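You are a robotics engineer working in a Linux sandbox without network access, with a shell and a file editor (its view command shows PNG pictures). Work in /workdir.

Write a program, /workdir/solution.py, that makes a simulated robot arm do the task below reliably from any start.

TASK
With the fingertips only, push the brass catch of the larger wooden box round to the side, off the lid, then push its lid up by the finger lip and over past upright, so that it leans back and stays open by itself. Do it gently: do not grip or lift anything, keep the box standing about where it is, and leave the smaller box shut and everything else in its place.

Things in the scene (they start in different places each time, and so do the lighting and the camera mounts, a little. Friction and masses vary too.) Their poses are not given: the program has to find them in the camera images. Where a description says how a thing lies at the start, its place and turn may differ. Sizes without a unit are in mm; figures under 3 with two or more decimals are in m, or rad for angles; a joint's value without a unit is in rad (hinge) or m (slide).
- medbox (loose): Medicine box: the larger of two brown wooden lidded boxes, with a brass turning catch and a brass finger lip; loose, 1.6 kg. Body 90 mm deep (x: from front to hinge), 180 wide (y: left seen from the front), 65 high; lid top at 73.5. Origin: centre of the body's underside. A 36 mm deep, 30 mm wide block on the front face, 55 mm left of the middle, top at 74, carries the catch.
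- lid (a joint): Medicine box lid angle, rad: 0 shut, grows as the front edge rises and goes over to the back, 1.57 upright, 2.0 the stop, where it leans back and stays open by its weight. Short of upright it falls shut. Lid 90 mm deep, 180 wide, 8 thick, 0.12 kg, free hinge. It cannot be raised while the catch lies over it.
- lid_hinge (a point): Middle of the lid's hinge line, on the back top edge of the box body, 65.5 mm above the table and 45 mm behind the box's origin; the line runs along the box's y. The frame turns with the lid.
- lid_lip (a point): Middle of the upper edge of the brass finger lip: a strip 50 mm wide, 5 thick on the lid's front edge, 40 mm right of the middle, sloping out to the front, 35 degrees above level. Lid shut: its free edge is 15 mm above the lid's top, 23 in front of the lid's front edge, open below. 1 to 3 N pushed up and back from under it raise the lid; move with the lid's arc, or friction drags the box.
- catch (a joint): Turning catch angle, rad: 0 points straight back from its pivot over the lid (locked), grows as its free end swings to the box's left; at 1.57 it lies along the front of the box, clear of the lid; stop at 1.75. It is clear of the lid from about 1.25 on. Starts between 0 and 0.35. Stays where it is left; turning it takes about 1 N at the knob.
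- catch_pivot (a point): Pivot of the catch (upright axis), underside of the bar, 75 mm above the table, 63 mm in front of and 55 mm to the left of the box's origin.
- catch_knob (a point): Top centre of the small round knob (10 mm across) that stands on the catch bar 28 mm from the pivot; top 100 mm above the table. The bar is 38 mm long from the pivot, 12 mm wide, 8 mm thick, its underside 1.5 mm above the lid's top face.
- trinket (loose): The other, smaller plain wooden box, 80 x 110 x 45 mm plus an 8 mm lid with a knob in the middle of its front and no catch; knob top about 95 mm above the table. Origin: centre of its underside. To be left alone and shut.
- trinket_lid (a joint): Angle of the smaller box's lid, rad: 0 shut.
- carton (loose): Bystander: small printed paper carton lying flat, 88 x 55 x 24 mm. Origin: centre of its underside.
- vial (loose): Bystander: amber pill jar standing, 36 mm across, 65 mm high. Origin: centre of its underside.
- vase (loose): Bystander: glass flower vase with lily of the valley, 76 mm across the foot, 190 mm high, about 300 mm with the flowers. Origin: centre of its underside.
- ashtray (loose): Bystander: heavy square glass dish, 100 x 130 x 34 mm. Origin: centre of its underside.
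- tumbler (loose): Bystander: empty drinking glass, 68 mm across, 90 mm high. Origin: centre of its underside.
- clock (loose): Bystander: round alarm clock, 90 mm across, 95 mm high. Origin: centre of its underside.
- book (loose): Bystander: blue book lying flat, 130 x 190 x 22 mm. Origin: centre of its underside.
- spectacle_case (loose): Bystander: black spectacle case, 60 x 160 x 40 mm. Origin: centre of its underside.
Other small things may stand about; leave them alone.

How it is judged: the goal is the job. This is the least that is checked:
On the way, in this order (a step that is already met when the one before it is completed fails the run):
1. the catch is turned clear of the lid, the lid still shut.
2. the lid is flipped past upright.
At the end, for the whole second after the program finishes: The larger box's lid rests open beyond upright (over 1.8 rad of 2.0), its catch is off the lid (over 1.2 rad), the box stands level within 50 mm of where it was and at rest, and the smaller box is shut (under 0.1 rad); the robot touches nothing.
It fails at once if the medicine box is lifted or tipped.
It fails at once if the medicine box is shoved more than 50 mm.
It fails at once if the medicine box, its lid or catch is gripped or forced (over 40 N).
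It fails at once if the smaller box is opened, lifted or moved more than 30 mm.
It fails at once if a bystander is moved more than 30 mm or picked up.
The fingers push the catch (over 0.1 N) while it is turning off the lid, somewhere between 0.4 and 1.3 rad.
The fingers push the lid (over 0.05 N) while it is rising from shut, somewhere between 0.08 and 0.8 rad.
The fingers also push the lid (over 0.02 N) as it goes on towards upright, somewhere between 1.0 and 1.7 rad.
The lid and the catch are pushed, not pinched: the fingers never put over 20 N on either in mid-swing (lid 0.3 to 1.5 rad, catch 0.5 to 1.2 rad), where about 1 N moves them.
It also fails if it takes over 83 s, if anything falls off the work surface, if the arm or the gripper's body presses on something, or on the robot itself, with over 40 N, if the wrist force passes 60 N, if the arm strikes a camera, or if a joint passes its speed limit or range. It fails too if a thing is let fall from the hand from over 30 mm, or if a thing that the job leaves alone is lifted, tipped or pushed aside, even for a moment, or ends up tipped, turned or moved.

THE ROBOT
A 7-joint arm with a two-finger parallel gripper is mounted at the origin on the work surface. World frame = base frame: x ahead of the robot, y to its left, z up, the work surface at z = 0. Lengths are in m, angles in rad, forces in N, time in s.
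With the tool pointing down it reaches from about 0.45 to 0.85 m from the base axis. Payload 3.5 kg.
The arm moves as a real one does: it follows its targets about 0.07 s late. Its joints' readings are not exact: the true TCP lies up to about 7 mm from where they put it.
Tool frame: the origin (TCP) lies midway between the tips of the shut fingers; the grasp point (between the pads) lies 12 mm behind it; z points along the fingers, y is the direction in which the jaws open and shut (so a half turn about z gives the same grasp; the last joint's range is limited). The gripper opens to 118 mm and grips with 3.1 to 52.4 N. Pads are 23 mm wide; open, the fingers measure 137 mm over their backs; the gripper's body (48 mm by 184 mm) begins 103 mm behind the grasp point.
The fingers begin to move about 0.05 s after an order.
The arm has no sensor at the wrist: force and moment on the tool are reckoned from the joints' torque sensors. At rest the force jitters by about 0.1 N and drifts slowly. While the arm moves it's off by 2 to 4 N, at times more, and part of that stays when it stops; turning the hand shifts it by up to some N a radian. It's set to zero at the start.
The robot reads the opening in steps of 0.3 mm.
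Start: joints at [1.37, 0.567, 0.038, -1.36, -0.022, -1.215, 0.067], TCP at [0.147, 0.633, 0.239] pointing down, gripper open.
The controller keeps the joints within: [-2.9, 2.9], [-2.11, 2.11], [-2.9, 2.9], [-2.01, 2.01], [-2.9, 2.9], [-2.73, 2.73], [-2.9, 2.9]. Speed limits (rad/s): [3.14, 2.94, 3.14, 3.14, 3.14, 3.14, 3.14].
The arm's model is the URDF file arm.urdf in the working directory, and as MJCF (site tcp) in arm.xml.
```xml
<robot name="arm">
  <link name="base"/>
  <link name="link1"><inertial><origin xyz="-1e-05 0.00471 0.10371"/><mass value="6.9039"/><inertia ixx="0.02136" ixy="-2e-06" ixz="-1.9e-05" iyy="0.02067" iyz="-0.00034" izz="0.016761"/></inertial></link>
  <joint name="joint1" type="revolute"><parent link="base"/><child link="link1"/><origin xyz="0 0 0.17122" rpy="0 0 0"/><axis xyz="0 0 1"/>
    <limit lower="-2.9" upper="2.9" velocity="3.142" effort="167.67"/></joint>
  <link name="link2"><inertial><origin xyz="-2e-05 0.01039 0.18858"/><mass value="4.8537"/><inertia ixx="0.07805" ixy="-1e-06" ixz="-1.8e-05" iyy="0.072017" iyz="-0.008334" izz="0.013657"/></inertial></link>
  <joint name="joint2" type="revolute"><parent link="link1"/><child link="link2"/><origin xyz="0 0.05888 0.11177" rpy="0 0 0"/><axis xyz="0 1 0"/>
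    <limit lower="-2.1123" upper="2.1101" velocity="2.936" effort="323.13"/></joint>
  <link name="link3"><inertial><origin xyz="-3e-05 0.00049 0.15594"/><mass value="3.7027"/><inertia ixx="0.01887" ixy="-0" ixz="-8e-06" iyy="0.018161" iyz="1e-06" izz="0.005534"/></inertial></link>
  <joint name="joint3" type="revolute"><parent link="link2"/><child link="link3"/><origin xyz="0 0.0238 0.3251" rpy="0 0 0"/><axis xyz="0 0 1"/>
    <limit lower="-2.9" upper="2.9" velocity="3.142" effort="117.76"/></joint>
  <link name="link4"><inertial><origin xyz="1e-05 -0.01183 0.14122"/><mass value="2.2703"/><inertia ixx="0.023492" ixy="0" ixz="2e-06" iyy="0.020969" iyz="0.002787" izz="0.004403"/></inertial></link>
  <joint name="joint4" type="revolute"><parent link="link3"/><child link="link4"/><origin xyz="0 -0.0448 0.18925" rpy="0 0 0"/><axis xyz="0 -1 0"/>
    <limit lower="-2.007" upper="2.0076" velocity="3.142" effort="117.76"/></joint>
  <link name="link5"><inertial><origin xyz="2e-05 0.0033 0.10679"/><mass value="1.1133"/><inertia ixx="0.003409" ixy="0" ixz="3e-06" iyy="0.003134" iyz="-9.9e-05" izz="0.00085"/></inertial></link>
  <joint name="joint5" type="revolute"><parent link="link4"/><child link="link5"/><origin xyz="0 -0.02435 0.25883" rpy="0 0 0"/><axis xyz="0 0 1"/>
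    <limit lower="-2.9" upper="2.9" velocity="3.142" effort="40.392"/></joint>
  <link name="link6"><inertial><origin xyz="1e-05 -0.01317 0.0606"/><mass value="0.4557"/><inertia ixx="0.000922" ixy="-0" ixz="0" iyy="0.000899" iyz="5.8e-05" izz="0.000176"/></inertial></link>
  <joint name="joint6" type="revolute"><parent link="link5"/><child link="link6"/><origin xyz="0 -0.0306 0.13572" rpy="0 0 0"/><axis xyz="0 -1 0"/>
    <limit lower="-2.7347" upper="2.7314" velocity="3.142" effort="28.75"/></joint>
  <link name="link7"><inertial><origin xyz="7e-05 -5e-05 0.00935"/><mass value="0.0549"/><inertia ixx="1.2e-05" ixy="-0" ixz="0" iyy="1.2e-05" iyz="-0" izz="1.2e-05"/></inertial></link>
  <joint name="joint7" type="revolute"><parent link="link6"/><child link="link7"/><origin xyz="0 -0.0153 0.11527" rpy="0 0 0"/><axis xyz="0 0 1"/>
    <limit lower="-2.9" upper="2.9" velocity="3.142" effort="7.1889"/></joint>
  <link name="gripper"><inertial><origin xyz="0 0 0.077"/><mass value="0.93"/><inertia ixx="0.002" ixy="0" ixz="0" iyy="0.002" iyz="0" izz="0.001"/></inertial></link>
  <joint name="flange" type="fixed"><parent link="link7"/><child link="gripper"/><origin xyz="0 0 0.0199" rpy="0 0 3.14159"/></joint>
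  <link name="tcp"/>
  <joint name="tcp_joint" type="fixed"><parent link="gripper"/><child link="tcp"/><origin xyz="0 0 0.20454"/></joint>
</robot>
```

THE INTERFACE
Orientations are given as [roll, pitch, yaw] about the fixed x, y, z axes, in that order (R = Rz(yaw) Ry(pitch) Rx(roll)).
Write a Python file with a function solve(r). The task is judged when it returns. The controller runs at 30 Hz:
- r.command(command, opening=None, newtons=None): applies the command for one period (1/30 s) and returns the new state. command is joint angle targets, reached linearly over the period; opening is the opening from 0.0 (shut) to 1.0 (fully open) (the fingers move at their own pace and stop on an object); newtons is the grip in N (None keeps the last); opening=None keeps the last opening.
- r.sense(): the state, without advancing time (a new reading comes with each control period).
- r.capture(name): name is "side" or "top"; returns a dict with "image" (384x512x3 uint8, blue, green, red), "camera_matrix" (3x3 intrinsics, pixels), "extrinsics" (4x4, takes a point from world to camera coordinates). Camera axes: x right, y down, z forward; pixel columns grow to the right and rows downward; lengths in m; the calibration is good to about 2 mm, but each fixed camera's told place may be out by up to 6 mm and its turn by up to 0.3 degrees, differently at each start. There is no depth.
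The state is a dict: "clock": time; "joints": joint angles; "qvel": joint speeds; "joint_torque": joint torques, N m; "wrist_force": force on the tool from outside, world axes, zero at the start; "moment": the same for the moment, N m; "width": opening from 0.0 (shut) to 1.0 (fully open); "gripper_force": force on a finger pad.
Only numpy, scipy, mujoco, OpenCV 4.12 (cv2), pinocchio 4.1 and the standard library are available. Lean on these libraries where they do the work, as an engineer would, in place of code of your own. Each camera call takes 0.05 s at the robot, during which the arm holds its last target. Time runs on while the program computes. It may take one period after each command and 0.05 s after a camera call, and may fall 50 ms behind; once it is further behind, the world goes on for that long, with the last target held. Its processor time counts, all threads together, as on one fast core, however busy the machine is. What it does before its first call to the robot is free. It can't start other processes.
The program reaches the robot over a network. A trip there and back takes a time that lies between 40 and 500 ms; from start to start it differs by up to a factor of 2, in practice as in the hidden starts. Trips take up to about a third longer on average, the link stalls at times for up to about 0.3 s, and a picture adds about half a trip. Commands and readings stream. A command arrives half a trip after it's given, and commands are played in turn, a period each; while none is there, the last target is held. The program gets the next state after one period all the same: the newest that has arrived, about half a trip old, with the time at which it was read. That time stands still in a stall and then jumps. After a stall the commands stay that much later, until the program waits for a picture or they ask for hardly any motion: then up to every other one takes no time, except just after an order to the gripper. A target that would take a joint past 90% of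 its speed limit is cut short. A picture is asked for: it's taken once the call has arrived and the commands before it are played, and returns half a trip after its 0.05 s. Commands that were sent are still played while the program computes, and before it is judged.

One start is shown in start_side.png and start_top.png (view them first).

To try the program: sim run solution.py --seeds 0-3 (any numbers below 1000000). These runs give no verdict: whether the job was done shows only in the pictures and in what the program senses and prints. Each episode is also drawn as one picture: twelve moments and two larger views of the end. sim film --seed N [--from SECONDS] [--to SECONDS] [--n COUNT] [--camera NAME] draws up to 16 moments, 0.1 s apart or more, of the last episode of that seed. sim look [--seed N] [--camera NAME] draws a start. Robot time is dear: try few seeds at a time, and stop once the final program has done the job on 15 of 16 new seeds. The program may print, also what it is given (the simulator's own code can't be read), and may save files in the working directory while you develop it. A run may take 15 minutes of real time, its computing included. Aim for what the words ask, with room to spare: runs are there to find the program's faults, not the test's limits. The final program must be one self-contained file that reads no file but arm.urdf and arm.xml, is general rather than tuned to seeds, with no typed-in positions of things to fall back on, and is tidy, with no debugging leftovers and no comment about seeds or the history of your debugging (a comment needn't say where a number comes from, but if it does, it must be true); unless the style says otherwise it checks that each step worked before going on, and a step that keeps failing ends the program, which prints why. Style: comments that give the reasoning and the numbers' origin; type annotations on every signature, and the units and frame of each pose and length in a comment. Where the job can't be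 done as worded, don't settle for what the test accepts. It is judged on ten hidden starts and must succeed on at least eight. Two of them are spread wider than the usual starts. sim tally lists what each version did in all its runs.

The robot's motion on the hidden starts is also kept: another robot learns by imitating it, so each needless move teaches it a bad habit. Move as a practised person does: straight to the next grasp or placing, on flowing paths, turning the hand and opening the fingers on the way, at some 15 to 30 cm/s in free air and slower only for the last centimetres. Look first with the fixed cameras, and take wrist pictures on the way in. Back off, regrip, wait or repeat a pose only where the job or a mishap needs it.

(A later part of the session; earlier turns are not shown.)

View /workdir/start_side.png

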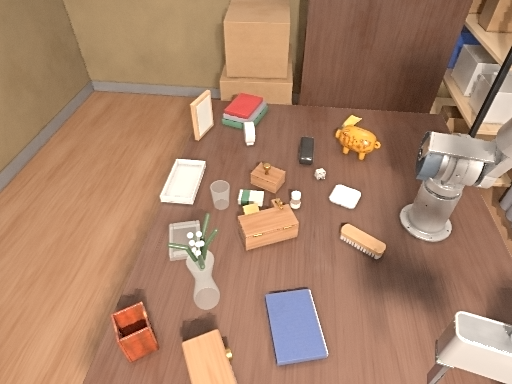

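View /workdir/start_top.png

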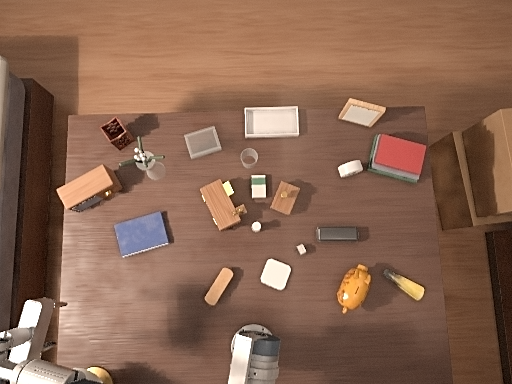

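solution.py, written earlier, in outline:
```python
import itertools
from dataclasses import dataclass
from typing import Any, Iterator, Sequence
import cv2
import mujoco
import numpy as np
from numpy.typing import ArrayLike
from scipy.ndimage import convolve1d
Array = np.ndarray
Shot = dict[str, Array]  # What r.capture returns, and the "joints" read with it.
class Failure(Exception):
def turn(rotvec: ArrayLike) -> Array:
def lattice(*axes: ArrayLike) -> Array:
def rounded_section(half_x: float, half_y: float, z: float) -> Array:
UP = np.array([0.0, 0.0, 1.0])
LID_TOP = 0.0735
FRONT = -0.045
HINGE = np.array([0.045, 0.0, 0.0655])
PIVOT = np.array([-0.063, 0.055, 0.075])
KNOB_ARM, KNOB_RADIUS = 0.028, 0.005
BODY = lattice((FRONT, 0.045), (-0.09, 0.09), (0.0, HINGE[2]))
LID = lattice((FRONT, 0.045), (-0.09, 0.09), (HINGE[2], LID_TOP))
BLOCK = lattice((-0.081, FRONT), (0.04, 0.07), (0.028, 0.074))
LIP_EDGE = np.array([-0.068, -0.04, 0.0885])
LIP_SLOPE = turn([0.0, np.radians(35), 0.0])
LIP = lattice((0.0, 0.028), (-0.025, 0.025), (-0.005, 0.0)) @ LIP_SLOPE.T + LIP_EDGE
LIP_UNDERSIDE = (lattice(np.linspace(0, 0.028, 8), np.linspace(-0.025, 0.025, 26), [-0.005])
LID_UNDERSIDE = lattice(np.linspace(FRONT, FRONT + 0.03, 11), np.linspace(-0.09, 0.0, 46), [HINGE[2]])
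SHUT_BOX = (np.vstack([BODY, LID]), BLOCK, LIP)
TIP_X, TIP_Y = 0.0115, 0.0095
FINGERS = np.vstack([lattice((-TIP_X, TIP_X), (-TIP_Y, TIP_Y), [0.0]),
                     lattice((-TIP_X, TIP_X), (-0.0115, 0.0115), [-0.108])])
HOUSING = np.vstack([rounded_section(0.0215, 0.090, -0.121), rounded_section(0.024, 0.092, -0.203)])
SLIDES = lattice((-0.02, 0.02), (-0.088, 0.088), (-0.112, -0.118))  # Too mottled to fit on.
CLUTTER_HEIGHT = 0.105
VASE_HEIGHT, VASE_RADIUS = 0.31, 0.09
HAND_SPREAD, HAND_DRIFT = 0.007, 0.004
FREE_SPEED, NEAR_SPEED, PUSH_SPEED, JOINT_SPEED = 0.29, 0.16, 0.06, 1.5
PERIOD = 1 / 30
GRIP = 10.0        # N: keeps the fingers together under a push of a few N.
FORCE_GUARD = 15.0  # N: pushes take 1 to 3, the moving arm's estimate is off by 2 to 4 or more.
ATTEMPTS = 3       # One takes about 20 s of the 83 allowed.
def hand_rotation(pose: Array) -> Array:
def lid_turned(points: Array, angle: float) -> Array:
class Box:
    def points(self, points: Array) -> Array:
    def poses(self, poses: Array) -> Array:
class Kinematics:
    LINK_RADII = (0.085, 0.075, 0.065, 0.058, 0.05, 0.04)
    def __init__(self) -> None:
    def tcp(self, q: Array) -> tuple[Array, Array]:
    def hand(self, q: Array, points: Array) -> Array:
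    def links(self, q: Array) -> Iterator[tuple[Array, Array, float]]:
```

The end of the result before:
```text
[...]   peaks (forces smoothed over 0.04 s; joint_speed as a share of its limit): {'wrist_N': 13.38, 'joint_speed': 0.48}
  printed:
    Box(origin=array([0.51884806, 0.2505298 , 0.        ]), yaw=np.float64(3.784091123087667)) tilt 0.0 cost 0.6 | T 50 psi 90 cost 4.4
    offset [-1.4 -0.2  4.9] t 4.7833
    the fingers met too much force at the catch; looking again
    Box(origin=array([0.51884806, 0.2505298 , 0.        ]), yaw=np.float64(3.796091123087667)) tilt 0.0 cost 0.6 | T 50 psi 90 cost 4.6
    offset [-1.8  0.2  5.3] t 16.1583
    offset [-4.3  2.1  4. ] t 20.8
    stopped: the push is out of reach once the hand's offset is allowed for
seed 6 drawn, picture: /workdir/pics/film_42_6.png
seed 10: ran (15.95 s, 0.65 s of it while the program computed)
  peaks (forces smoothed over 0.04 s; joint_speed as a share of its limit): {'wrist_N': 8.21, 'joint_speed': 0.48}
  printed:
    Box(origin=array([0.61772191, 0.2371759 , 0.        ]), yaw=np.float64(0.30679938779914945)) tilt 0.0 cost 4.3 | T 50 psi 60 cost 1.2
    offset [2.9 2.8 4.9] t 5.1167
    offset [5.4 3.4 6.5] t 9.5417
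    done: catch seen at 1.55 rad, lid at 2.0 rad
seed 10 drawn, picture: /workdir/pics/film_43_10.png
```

```bash
cd /workdir; cat > dev/ff.py <<'E'
import sys,pickle;sys.path.insert(0,'/workdir')
from solution import *
np.set_printoptions(precision=1,suppress=True,linewidth=200)
kin=Kinematics()
for s in sys.argv[2:]:
  caps,log=pickle.load(open(f'data/r{s}.pk','rb'));sc=Scene([caps[0][1],caps[1][1]],kin);R=turn(sc.box.yaw*UP)
  off=sc.hand_offset([dict(c[1],joints=c[3]['joints']) for c in caps[2:4]],np.zeros(3),.007)
  F=np.array([st['wrist_force'] for q,st in log]);print('seed',s,[c[4] for c in caps],sc.vase)
  for i,(q,st) in enumerate(log):
    if np.linalg.norm(F[i])>float(sys.argv[1]): print(i,round(st['clock'],2),(kin.tcp(st['joints'])[0]+off-sc.box.origin)@R*1e3,F[i]@R,'vase %.3f'%sc.vase_gap(st['joints']))
E
python3 dev/ff.py 7 6 10 11; sim film --seed 6 --from 4.8 --to 9.3 --n 16 --camera side
```

```text
seed 6 [0, 0, 92, 92, 279, 279, 371, 371, 483, 483] [0.7 0.4]
133 6.28 [-29.6  59.1  84.3] [-0.2 -3.5  6.4] vase 0.059
134 6.31 [-29.6  60.6  84.2] [-1.8 -3.4  7. ] vase 0.060
135 6.33 [-29.7  61.4  84.1] [-2.  -3.6  7.8] vase 0.060
136 6.36 [-29.8  62.7  84. ] [-2.1 -4.9  9.2] vase 0.061
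137 6.41 [-30.1  64.7  83.9] [-2.  -4.7 10.9] vase 0.062
138 6.44 [-30.3  65.9  83.8] [-3.2 -5.1 13.3] vase 0.063
139 6.47 [-30.6  67.1  83.7] [-2.8 -6.4 12.3] vase 0.063
140 6.51 [-31.2  68.5  83.8] [-2.3 -6.9  8.9] vase 0.063
141 6.54 [-31.9  69.9  84. ] [-1.3 -5.3  4.7] vase 0.064
seed 10 [0, 0, 92, 92, 201, 201, 327, 327] [0.6 0.4]
141 6.81 [-32.9  61.9  83.9] [-0.2 -4.3  6.3] vase 0.008
142 6.84 [-33.5  63.5  83.7] [-0.6 -2.7  8.8] vase 0.007
143 6.88 [-34.5  65.7  83.7] [ 1.4 -1.6  8.3] vase 0.006
144 6.92 [-35.5  67.4  83.8] [ 1.9 -2.3  7. ] vase 0.006
145 6.92 [-35.7  67.9  83.8] [ 1.3 -1.7  7.2] vase 0.005
148 7.03 [-39.8  73.3  83.9] [ 0.8 -4.   6.8] vase 0.005
149 7.07 [-41.1  74.7  83.8] [ 1.5 -3.4  6. ] vase 0.005
150 7.1 [-42.4  76.   83.9] [ 0.5 -4.1  6.1] vase 0.005
151 7.13 [-43.7  77.2  83.9] [ 1.4 -4.   5.7] vase 0.002
seed 11 [0, 0, 115, 115, 209, 209, 339, 339] [0.6 0.4]
174 7.65 [-43.8  83.4  83. ] [-0.3 -5.5  6.1] vase 0.230
picture: /workdir/pics/part_2_6.png
```

```bash
cd /workdir; cat > dev/tr.py <<'E'
import sys,pickle;sys.path.insert(0,'/workdir')
from solution import *
np.set_printoptions(precision=2,suppress=True,linewidth=200)
kin=Kinematics()
for s in sys.argv[1:]:
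  caps,log=pickle.load(open(f'data/r{s}.pk','rb'));sc=Scene([caps[0][1],caps[1][1]],kin);R=turn(sc.box.yaw*UP)
  C=np.array([kin.tcp(q)[0] for q,_ in log]);Cd=np.vstack([np.linspace(a,b,6)[:-1] for a,b in zip(C[:-1],C[1:])])
  print('seed',s,[c[4] for c in caps])
  for i in range(caps[2][4]+15,caps[6][4],7):
    p=kin.tcp(log[i][1]['joints'])[0];W=Cd[max(0,i*5-110):i*5];k=np.linalg.norm(W-p,axis=1).argmin()
    print(i,((W[k]-sc.box.origin)@R*1e3).round(),((p-W[k])@R*1e3).round(1),(log[i][1]['wrist_force']@R).round(1))
  c,l=plan(sc,log[0][0]);print(l.joints.min(0),l.joints.max(0))
E
python3 dev/tr.py 6 13
```

```text
seed 6 [0, 0, 92, 92, 279, 279, 371, 371, 483, 483]
107 [-36.  29. 114.] [-0.4 -0.5  0.1] [-0.5  0.3  2.2]
114 [-36.  32.  92.] [ 0.5 -0.6  0.1] [-0.7  2.1  0.4]
121 [-36.  35.  83.] [ 0.2 -0.2 -0.7] [-0.1  1.  -0.2]
128 [-33.  52.  82.] [ 1.1 -0.1 -1.4] [ 0.3 -2.7  1.6]
135 [-33.  62.  82.] [ 2.5  0.5 -2.9] [-2.  -3.6  7.8]
142 [-37.  71.  82.] [ 3.1  1.5 -2.8] [-2.  -5.2  1.9]
149 [-40.  75.  82.] [ 4.7  3.9 -2.5] [ 1.1 -3.2  0.6]
156 [-37.  72.  82.] [ 3.2  1.8 -2.7] [ 1.6 -1.1  0.2]
163 [-34.  62.  82.] [ 2.4  0.5 -3.5] [0.3 1.  0.4]
170 [-33.  53.  82.] [ 1.7 -0.2 -2.9] [0.9 3.4 0.4]
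177 [-36.  39.  83.] [ 3.4 -0.9 -0.6] [-0.9  2.2 -1.9]
184 [-36.  30. 112.] [ 1.1  1.8 -0.1] [ 0.2  1.6 -0.6]
191 [-35.  28. 123.] [0.2 1.  0.3] [ 1.6  2.  -0.9]
198 [-35.  28. 123.] [0.3 0.4 0.2] [ 0.7  1.7 -0.9]
205 [-38.  25. 130.] [-0.  -0.5  0. ] [ 0.   1.6 -2.2]
212 [-53.  -8. 163.] [-0.6  0.4  1.7] [ 1.   3.1 -0.8]
219 [-65. -61. 189.] [-0.   1.3  1. ] [1.1 2.2 1.5]
226 [ -71. -123.  205.] [-0.1 -0.1  1.3] [ 0.6  2.8 -0.2]
233 [ -70. -187.  216.] [-0.   0.8  1.1] [-0.3  2.3  0.3]
240 [ -62. -248.  223.] [-0.1  0.3  2.4] [-0.5  1.   0.1]
247 [ -44. -321.  230.] [-0.6  1.2  5.9] [-1.   0.1  1.6]
254 [ -21. -382.  234.] [-0.  -0.1  5.9] [-0.5  1.2  0.8]
261 [   2. -429.  236.] [ 0.3 -0.6  6. ] [-1.3  1.1  1.5]
268 [  36. -485.  238.] [ 0.1 -0.   4.7] [ 0.1  1.6 -1. ]
275 [  61. -519.  238.] [ 0.1 -0.1  2.6] [ 0.3 -0.1 -0. ]
282 [  69. -529.  238.] [ 0.4 -0.3 -0.1] [-0.3  1.3  1.2]
289 [  69. -529.  238.] [ 0.1 -0.1 -0. ] [0.1 1.4 0.9]
296 [  65. -524.  238.] [-0.2  0.1 -0.1] [ 1.3 -3.7 -0. ]
303 [  42. -494.  238.] [-1.1 -0.1 -1.5] [ 1.8 -1.3  0.2]
310 [   5. -435.  236.] [-1.3  0.1 -0.9] [ 1.6 -1.7  0.7]
317 [ -24. -376.  233.] [-1.  -0.4 -1. ] [ 0.9 -1.1  0.7]
324 [ -44. -321.  230.] [-1.  -0.7 -1. ] [ 1.  -0.9  1.1]
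331 [ -60. -256.  224.] [-1.  -1.2 -1.1] [-0.1 -0.   0.7]
338 [ -70. -186.  215.] [-1.2 -0.7 -1.2] [ 0.4 -0.3  0.2]
345 [ -71. -117.  204.] [-1.6 -0.6  0.9] [ 0.2 -0.7 -0.3]
352 [-70. -95. 198.] [-1.8  0.2  2.4] [ 0.1 -1.1  1. ]
359 [-61. -37. 180.] [-1.3  0.8  1.1] [-0.7 -3.3  3.3]
366 [-47.   8. 150.] [-0.6 -0.6  0. ] [0.4 2.3 1.1]
[ 1.03  0.55 -0.08 -1.96 -0.87 -1.29 -0.71] [ 1.18  0.98 -0.06 -1.55 -0.75 -1.11 -0.58]
seed 13 [0, 0, 142, 142, 247, 247, 378, 378]
157 [-37.  29. 120.] [ 0.4  0.5 -0.4] [3.8 1.6 3.2]
164 [-47.  29.  99.] [-0.5 -0.   0.4] [3.4 1.9 1.5]
171 [-47.  32.  88.] [-1.5 -1.5 -1.4] [4.  0.8 0.9]
178 [-47.  37.  86.] [-3.2  0.3 -3.2] [2.2 0.5 0.9]
185 [-44.  49.  86.] [-3.8  0.5 -3.8] [ 2.8 -1.2 -1. ]
192 [-46.  65.  86.] [-3.3 -1.2 -3.6] [ 2.8 -0.1  0.7]
199 [-54.  77.  86.] [-1.8 -2.  -3.5] [ 2.5 -1.3 -0.4]
206 [-59.  80.  86.] [-1.8 -0.8 -2.1] [ 3.5 -1.  -0.3]
213 [-54.  80. 106.] [-1.7 -0.9 -0.1] [ 2.3  1.5 -1.2]
220 [-64.  51. 122.] [ 1.9 -0.   1.9] [ 0.9  1.1 -0.6]
227 [-79.  14. 128.] [ 1.3 -0.   2. ] [ 2.3  1.7 -0. ]
234 [-93. -21. 128.] [ 2.5 -1.7  5.7] [1.9 2.7 0.7]
241 [-103.  -49.  125.] [-1.9  0.   2.3] [ 0.8  2.8 -0.9]
248 [-111.  -70.  122.] [-0.1 -0.  -0. ] [ 1.1  1.4 -0.4]
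255 [-111.  -70.  122.] [-0.1 -0.  -0. ] [ 0.8  1.5 -0.2]
262 [-110.  -70.  120.] [ 0.1  0.5 -0.1] [0.4 0.7 0.5]
269 [-106.  -68.   92.] [ 0.4 -3.3 -0.6] [1.3 1.  1.5]
276 [-101.  -65.   69.] [-0.3 -0.9 -0.7] [-0.9  0.3  1.2]
283 [-90. -59.  53.] [0.2 0.3 0. ] [-0.2  0.5  1.1]
290 [-80. -53.  41.] [-0.7  1.  -0.9] [ 1.8 -0.4 -0.3]
297 [-81. -52.  47.] [1.5 0.2 0.1] [1.3 0.3 0.2]
304 [-82. -52.  64.] [1.7 0.9 0. ] [ 0.5  0.1 -1.6]
311 [-80. -52.  79.] [-1.2  3.4  0.1] [ 1.1  1.4 -2.4]
318 [-72. -52. 102.] [-0.5  1.2 -0. ] [ 0.2  0.4 -1.5]
325 [-56. -52. 126.] [-0.2  0.4 -0.3] [ 0.8  1.9 -1. ]
332 [-48. -52. 133.] [ 0.1 -0.1 -0.2] [-0.4  1.5 -1.8]
339 [-31. -52. 146.] [-0.1 -0.1  0.1] [-1.2 -0.2 -1.5]
346 [ -1. -52. 160.] [-0.7 -0.6  3.4] [-0.1  2.  -2. ]
353 [ 20. -52. 164.] [-0.4 -0.5  1.5] [-0.6 -0.2 -1. ]
360 [ 47. -52. 165.] [-0.2 -0.3 -0.2] [-0.6  0.7  0.1]
367 [ 65. -52. 165.] [ 0.1 -0.3 -0.3] [-0.2  2.3 -1.4]
374 [ 65. -56. 181.] [-0.2  3.6  0.9] [ 1.1  1.9 -1.7]
[-0.98  0.63  0.13 -1.77  0.71 -1.   -2.18] [-0.72  0.77  0.15 -1.39  0.95 -0.75 -1.61]
```

```bash
cd /workdir; cat > dev/je.py <<'E'
import sys,pickle;sys.path.insert(0,'/workdir')
from solution import *
np.set_printoptions(precision=3,suppress=True,linewidth=200)
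img=np.full((7*150,1800,3),255,'u1');x0=0
for s in sys.argv[1:]:
  caps,log=pickle.load(open(f'data/r{s}.pk','rb'))
  for a,b in((caps[2][4],caps[4][4]),(caps[4][4],caps[6][4])):
    Q=np.array([q for q,_ in log[a:b]]);T=np.array([st['clock'] for _,st in log[a:b]]);M=np.array([st['joints'] for _,st in log[a:b]]);tc=np.arange(len(Q))/30
    f=lambda d:np.column_stack([np.interp(T-T[0]-d,tc,c) for c in Q.T])
    ds=np.arange(0,.8,.005);dj=[ds[np.argmin([np.std((M-f(d))[:,j]) for d in ds])] for j in range(7)];print(s,np.array(dj))
    d=np.median(dj);E=M-f(d);V=(f(d-.02)-f(d+.02))/.04
    for j in range(7):
        x=x0+np.int32((T-T[0])*105);cv2.line(img,(x0,j*150+75),(x0+440,j*150+75),(200,200,200))
        cv2.polylines(img,[np.c_[x,np.int32(j*150+75-E[:,j]*1e4)]],0,(0,0,255));cv2.polylines(img,[np.c_[x,np.int32(j*150+75-np.tanh(V[:,j]*4)*60)]],0,(255,0,0))
    x0+=450
cv2.imwrite('pics/z.png',img)
E
python3 dev/je.py 13 10
```

View /workdir/pics/z.png

```text
13 [0.365 0.39  0.415 0.375 0.365 0.365 0.36 ]
13 [0.5   0.39  0.415 0.495 0.385 0.395 0.41 ]
10 [0.38  0.395 0.415 0.4   0.38  0.385 0.375]
10 [0.455 0.4   0.415 0.48  0.39  0.395 0.42 ]
```

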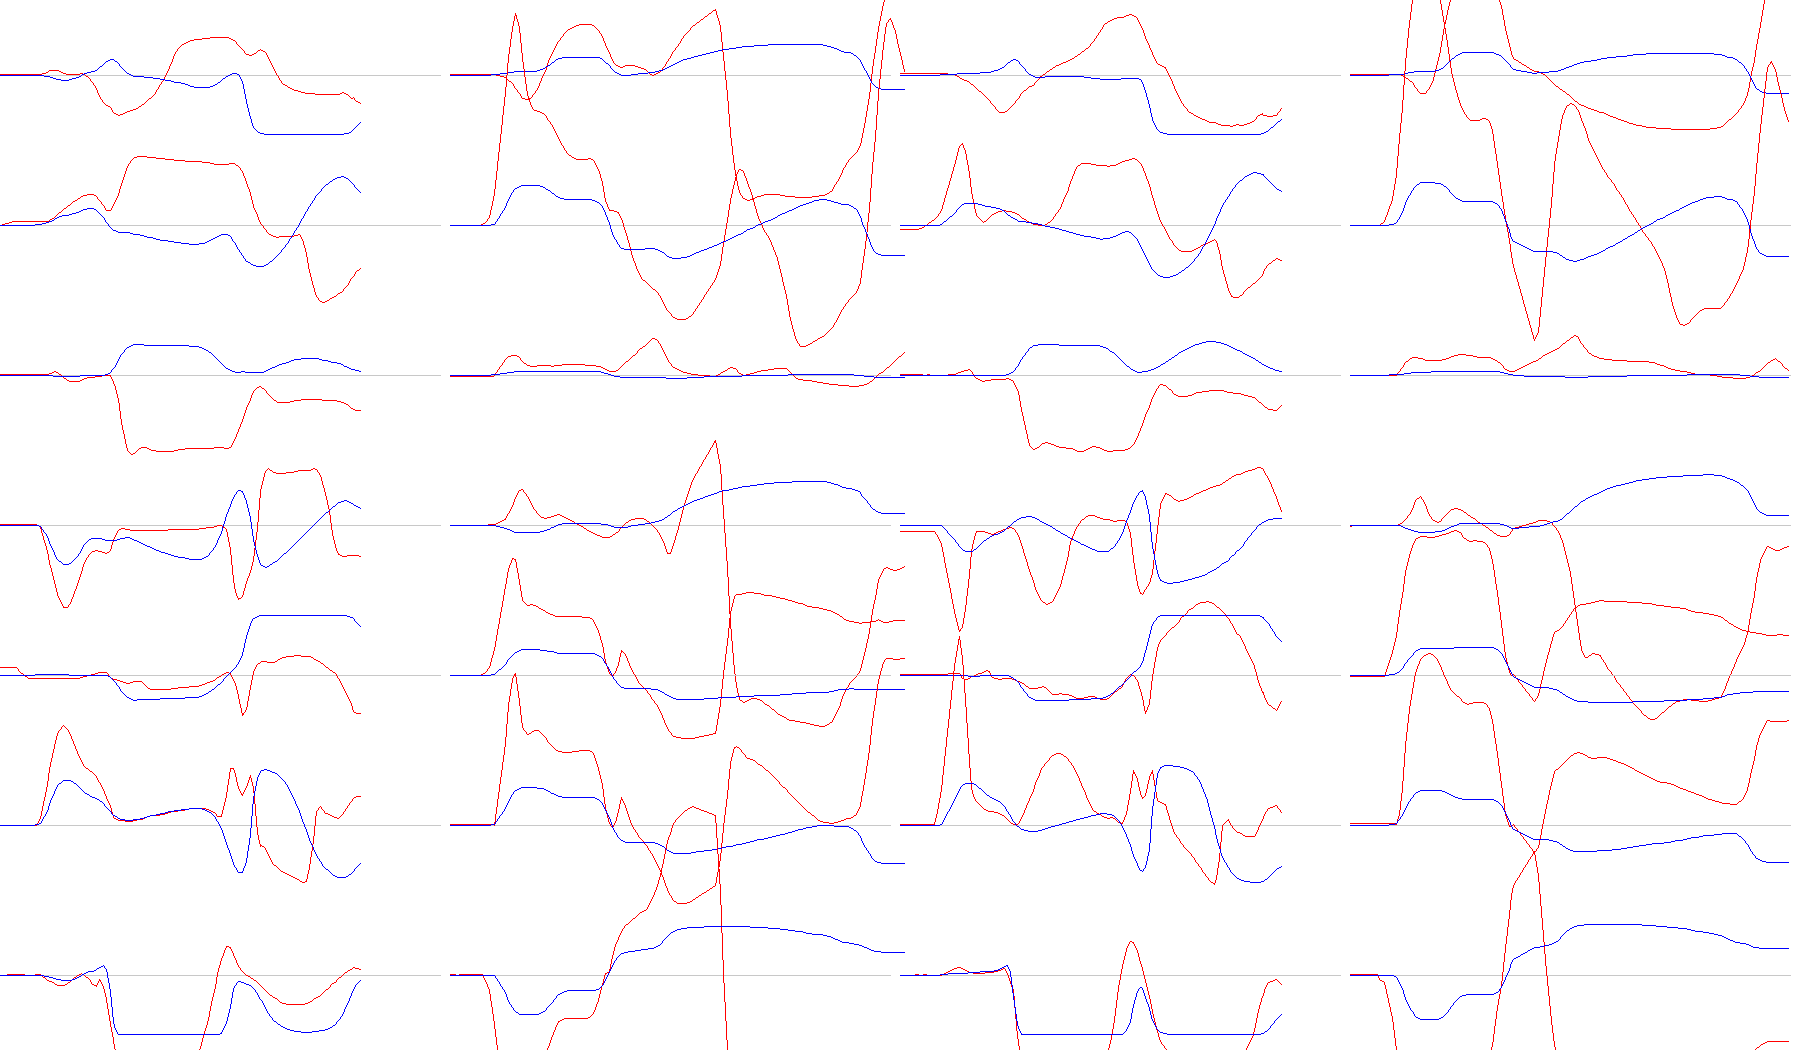

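```bash
cd /workdir; cat > dev/id.py <<'E'
import sys,pickle,glob
import numpy as np,cv2
from scipy.optimize import least_squares
np.set_printoptions(precision=4,suppress=True,linewidth=200)
seg=[]
for f in glob.glob('data/r*.pk')+glob.glob('data/old/r*.pk'):
  caps,log=pickle.load(open(f,'rb'))
  if len(caps)!=8: continue
  for k in(0,2,4):
    a,b=caps[k][4],caps[k+2][4]
    Q=np.array([q for q,_ in log[a:b]]);T=np.array([st['clock'] for _,st in log[a:b]]);M=np.array([st['joints'] for _,st in log[a:b]]);V=np.array([st['qvel'] for _,st in log[a:b]]);tc=np.arange(len(Q))/30
    T=T-T[0];ds=np.arange(0,.9,.002)
    # delay in each half must agree (no stall)
    def dl(sl): return ds[np.argmin([np.abs(M[sl]-np.column_stack([np.interp(T[sl]-d,tc,c) for c in Q.T]))[:,4:].sum() for d in ds])]
    n=len(T);d1,d2=dl(slice(0,n//2)),dl(slice(n//2,n))
    if abs(d1-d2)<.012: seg.append((f,k,Q,T,M,V,tc,(d1+d2)/2))
print(len(seg))
E=[];VV=[];K=[]
for i,(f,k,Q,T,M,V,tc,d) in enumerate(seg):
    g=lambda d:np.column_stack([np.interp(T-d,tc,c) for c in Q.T])
    E.append(M-g(d));VV.append((g(d-.02)-g(d+.02))/.04);K+=[i]*len(T)
E=np.vstack(E);V=np.vstack(VV);K=np.array(K)
img=np.full((800,1600,3),255,'u1')
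for j in range(7):
    ox,oy=j%4*400+200,j//4*400+200
    cv2.line(img,(ox-190,oy),(ox+190,oy),(200,200,200));cv2.line(img,(ox,oy-190),(ox,oy+190),(200,200,200))
    for v,e,k in zip(V[:,j],E[:,j],K):
        if abs(v)<.38 and abs(e)<.0125: cv2.circle(img,(int(ox+v*500),int(oy-e*15000)),1,(int(k*67%255),int(k*139%200),int(k*31%255)),-1)
    r=least_squares(lambda p:E[:,j]+p[0]*V[:,j]+p[1]*np.tanh(V[:,j]/p[2]),[0,.002,.03],loss='soft_l1',f_scale=.001,bounds=([-1,-1,.005],[1,1,.2]))
    print(j+1,r.x,'rms',E[:,j].std().round(4),r.fun.std().round(4))
cv2.imwrite('pics/z.png',img)
E
python3 dev/id.py
```

View /workdir/pics/z.png

```text
19
1 [0.0006 0.0002 0.0051] rms 0.0366 0.0367
2 [ 0.0122 -0.0007  0.0796] rms 0.0053 0.005
3 [0.0401 0.0011 0.005 ] rms 0.0032 0.0018
4 [0.0033 0.0012 0.0205] rms 0.0086 0.0086
5 [0.0023 0.0004 0.005 ] rms 0.0018 0.0015
6 [0.0026 0.0007 0.0203] rms 0.0036 0.0033
7 [-0.0016  0.0008  0.2   ] rms 0.0028 0.0027
```

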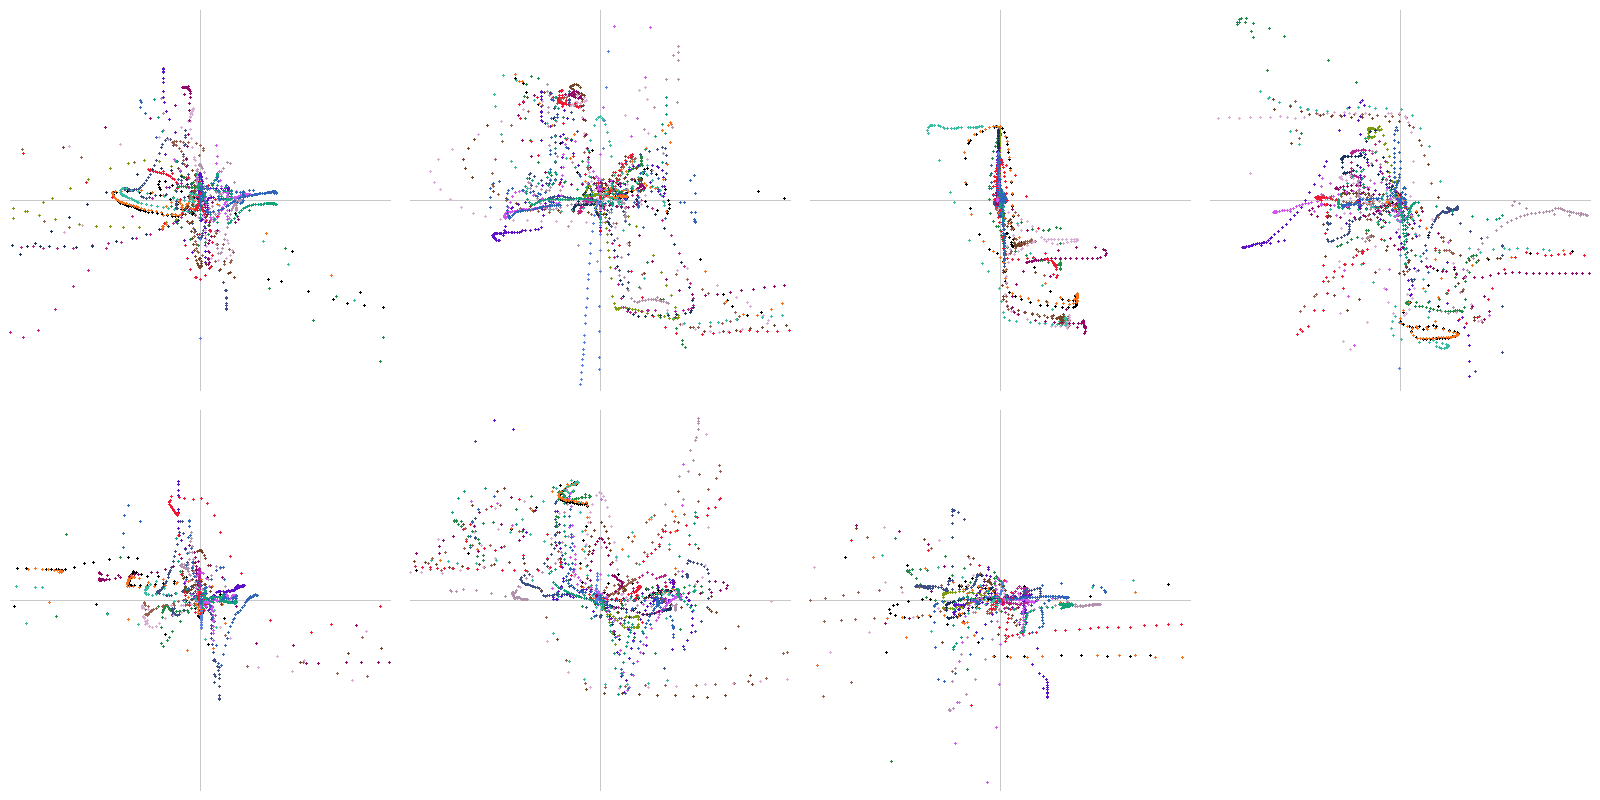

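```bash
cd /workdir; cat > dev/id2.py <<'E'
import sys,pickle,glob
import numpy as np,cv2
from scipy.optimize import least_squares
np.set_printoptions(precision=4,suppress=True,linewidth=200)
runs=[]
for f in sorted(glob.glob('data/r*.pk')+glob.glob('data/old/r*.pk')):
  caps,log=pickle.load(open(f,'rb'))
  if len(caps)!=8: continue
  Qs=[];obs=[];n0=0
  for k in(0,2,4):
    a,b=caps[k][4],caps[k+2][4]
    Q=np.array([q for q,_ in log[a:b]]);T=np.array([st['clock'] for _,st in log[a:b]]);M=np.array([st['joints'] for _,st in log[a:b]]);tc=np.arange(len(Q))/30
    T=T-T[0];ds=np.arange(0,.9,.002)
    def dl(sl): return ds[np.argmin([np.abs(M[sl]-np.column_stack([np.interp(T[sl]-d,tc,c) for c in Q.T]))[:,6].sum() for d in ds])]
    n=len(T);d=[dl(slice(i*n//3+8*(i==0),(i+1)*n//3+25*(i==0))) for i in range(3)]
    if k and np.ptp(d)<.022: obs.append((n0,T,M,np.median(d)))
    Qs+=[Q,np.tile(Q[-1],(25,1))];n0+=len(Q)+25
  runs.append((np.vstack(Qs),obs))
N=max(len(q) for q,o in runs);QQ=np.array([np.vstack([q,np.tile(q[-1],(N-len(q),1))]) for q,o in runs]);nseg=sum(len(o) for q,o in runs);print(nseg)
def model(c,k,v0,form):
    D=np.diff(QQ,axis=1,prepend=QQ[:,:1]);f=np.zeros_like(QQ[:,0]);I=f.copy();E=np.zeros_like(QQ)
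    for t in range(N):
        v=abs(D[:,t])*30
        w={0:np.exp(-(v/v0)**2),1:1/(1+(v/v0)**4),2:np.clip(1-v/v0,0,1),3:1/(1+(v/v0)**2),4:1/(1+(v/v0)**12)}[form]
        dI=(1-np.exp(-k*w/30))*(f-I);I=I+dI;f=np.clip(f+D[:,t]+dI,-c,c);E[:,t]=f-I
    return E
def res(p,form,zero=0):
    P=QQ-model(p[:7],p[7],p[8],form)*(1-zero);out=[];i=9;tc=np.arange(N)/30
    for (q,obs),pp in zip(runs,P):
        for n0,T,M,d in obs:
            out.append(M-np.column_stack([np.interp(np.maximum(T-d-p[i],0)+n0/30,tc,c) for c in pp.T]));i+=1
    return np.vstack(out)
for form in range(5):
    r=least_squares(lambda p:res(p,form).ravel(),np.r_[[.0035]*7,6,.03,np.zeros(nseg)],x_scale=np.r_[[.001]*7,2,.01,[.01]*nseg],loss='soft_l1',f_scale=.001,max_nfev=25)
    print(form,r.x[:9],'mean abs',abs(res(r.x,form)).mean(0)*1e3,'before',abs(res(r.x,form,1)).mean(0)*1e3)
    if form==1: best=r.x
R0=res(best,1,1);R1=res(best,1);img=np.full((1050,1800,3),255,'u1')
for j in range(7):
    for R,col in((R0,(0,0,255)),(R1,(255,0,0))): cv2.polylines(img,[np.c_[np.arange(min(900,len(R)))*2,np.int32(j*150+75-R[:900,j]*8e3)]],0,col)
cv2.imwrite('pics/z.png',img)
E
python3 dev/id2.py
```

View /workdir/pics/z.png

```text
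17
0 [0.0034 0.0045 0.0061 0.0042 0.0027 0.0031 0.0007 2.0732 0.2084] mean abs [1.3389 1.797  1.1902 1.8981 0.715  2.2991 1.9728] before [2.0161 2.9292 2.3151 2.9889 1.4621 3.0665 2.0854]
1 [0.0034 0.0046 0.0061 0.0042 0.0027 0.0031 0.0007 2.0003 0.1766] mean abs [1.3351 1.7841 1.2473 1.8972 0.7192 2.2923 1.9707] before [2.009  2.9208 2.3144 2.9798 1.4571 3.0572 2.0795]
2 [0.0034 0.0036 0.0045 0.0035 0.0027 0.0021 0.0008 2.9467 0.139 ] mean abs [1.3356 2.085  0.6372 1.9739 0.7056 2.6711 1.9599] before [2.0543 3.0076 2.3204 3.0992 1.4998 3.1515 2.1318]
3 [0.0035 0.0043 0.0059 0.004  0.0027 0.0029 0.0007 2.2518 0.1179] mean abs [1.3468 1.8642 1.0025 1.9132 0.7156 2.3953 1.9811] before [2.0303 2.9573 2.316  3.0244 1.4745 3.095  2.1051]
4 [0.0035 0.004  0.0047 0.0037 0.0026 0.0021 0.0008 2.3728 0.106 ] mean abs [1.3029 1.9672 0.7487 1.9464 0.7194 2.6405 1.9449] before [2.0213 2.9488 2.3178 3.0302 1.4734 3.0894 2.0941]
```

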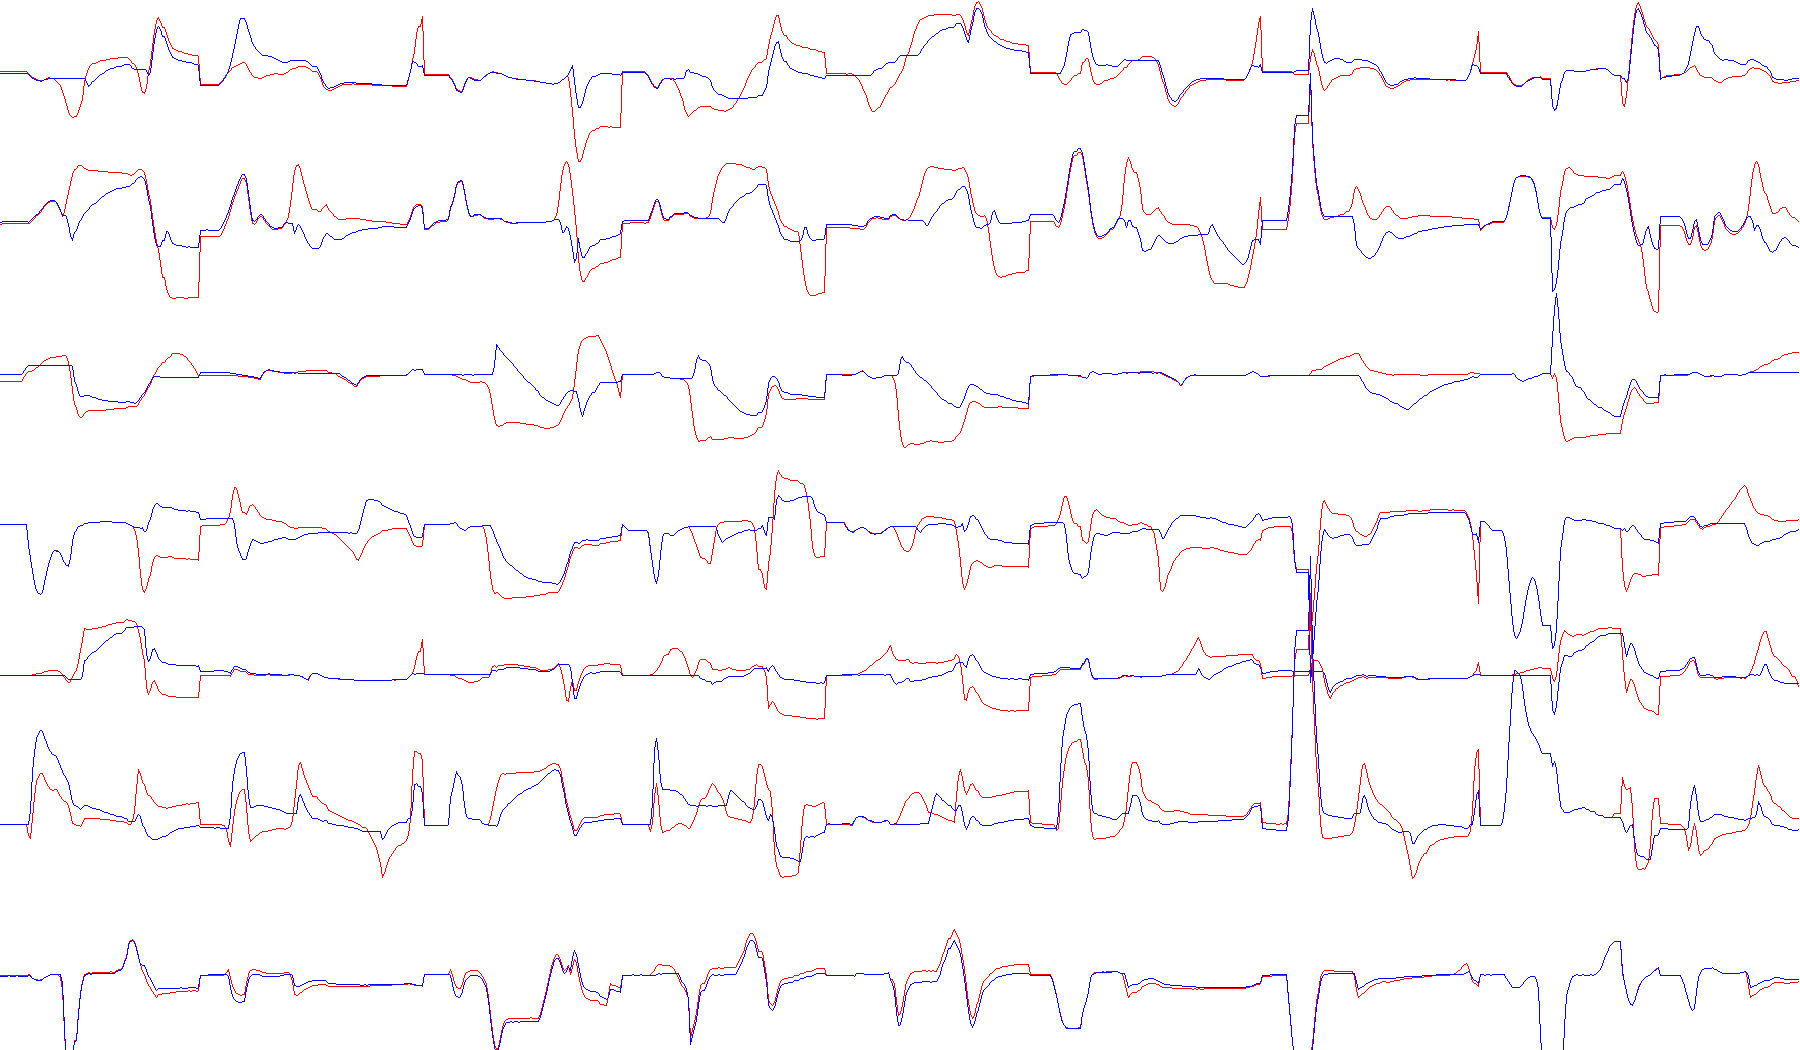

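```bash
cd /workdir; sed -i 's/v=abs(D\[:,t\])\*30/v=abs(D[:,t]).max(1,keepdims=True)*30/; s/7,6,.03,/7,5,.4,/' dev/id2.py; python3 dev/id2.py
```

View /workdir/pics/z.png

```text
17
0 [0.0042 0.0039 0.0042 0.005  0.0036 0.004  0.0013 6.5319 0.3318] mean abs [0.9599 1.4759 0.4056 1.0826 0.4725 1.5528 1.6751] before [1.9939 2.8527 2.3347 2.8412 1.4617 2.9635 1.8587]
1 [0.0042 0.0039 0.0042 0.005  0.0036 0.004  0.0013 5.8128 0.2909] mean abs [0.9607 1.4643 0.4047 1.082  0.4731 1.5485 1.679 ] before [1.9912 2.8516 2.3339 2.8392 1.459  2.9607 1.8585]
2 [0.0042 0.0039 0.0042 0.005  0.0036 0.004  0.0013 7.2431 0.5357] mean abs [0.9613 1.4746 0.4094 1.0766 0.4711 1.5511 1.6734] before [1.9942 2.8536 2.3347 2.8423 1.462  2.9641 1.8579]
3 [0.0045 0.0042 0.0045 0.0053 0.0038 0.0041 0.0012 8.8187 0.1804] mean abs [0.9602 1.4366 0.4815 1.1552 0.5034 1.6159 1.7356] before [1.9744 2.8401 2.3283 2.8272 1.4416 2.947  1.8695]
4 [0.0041 0.0039 0.0042 0.0049 0.0036 0.004  0.0013 5.3897 0.2944] mean abs [0.9608 1.4563 0.3776 1.0638 0.474  1.5294 1.6558] before [2.0022 2.8589 2.3374 2.848  1.4705 2.9696 1.8594]
```

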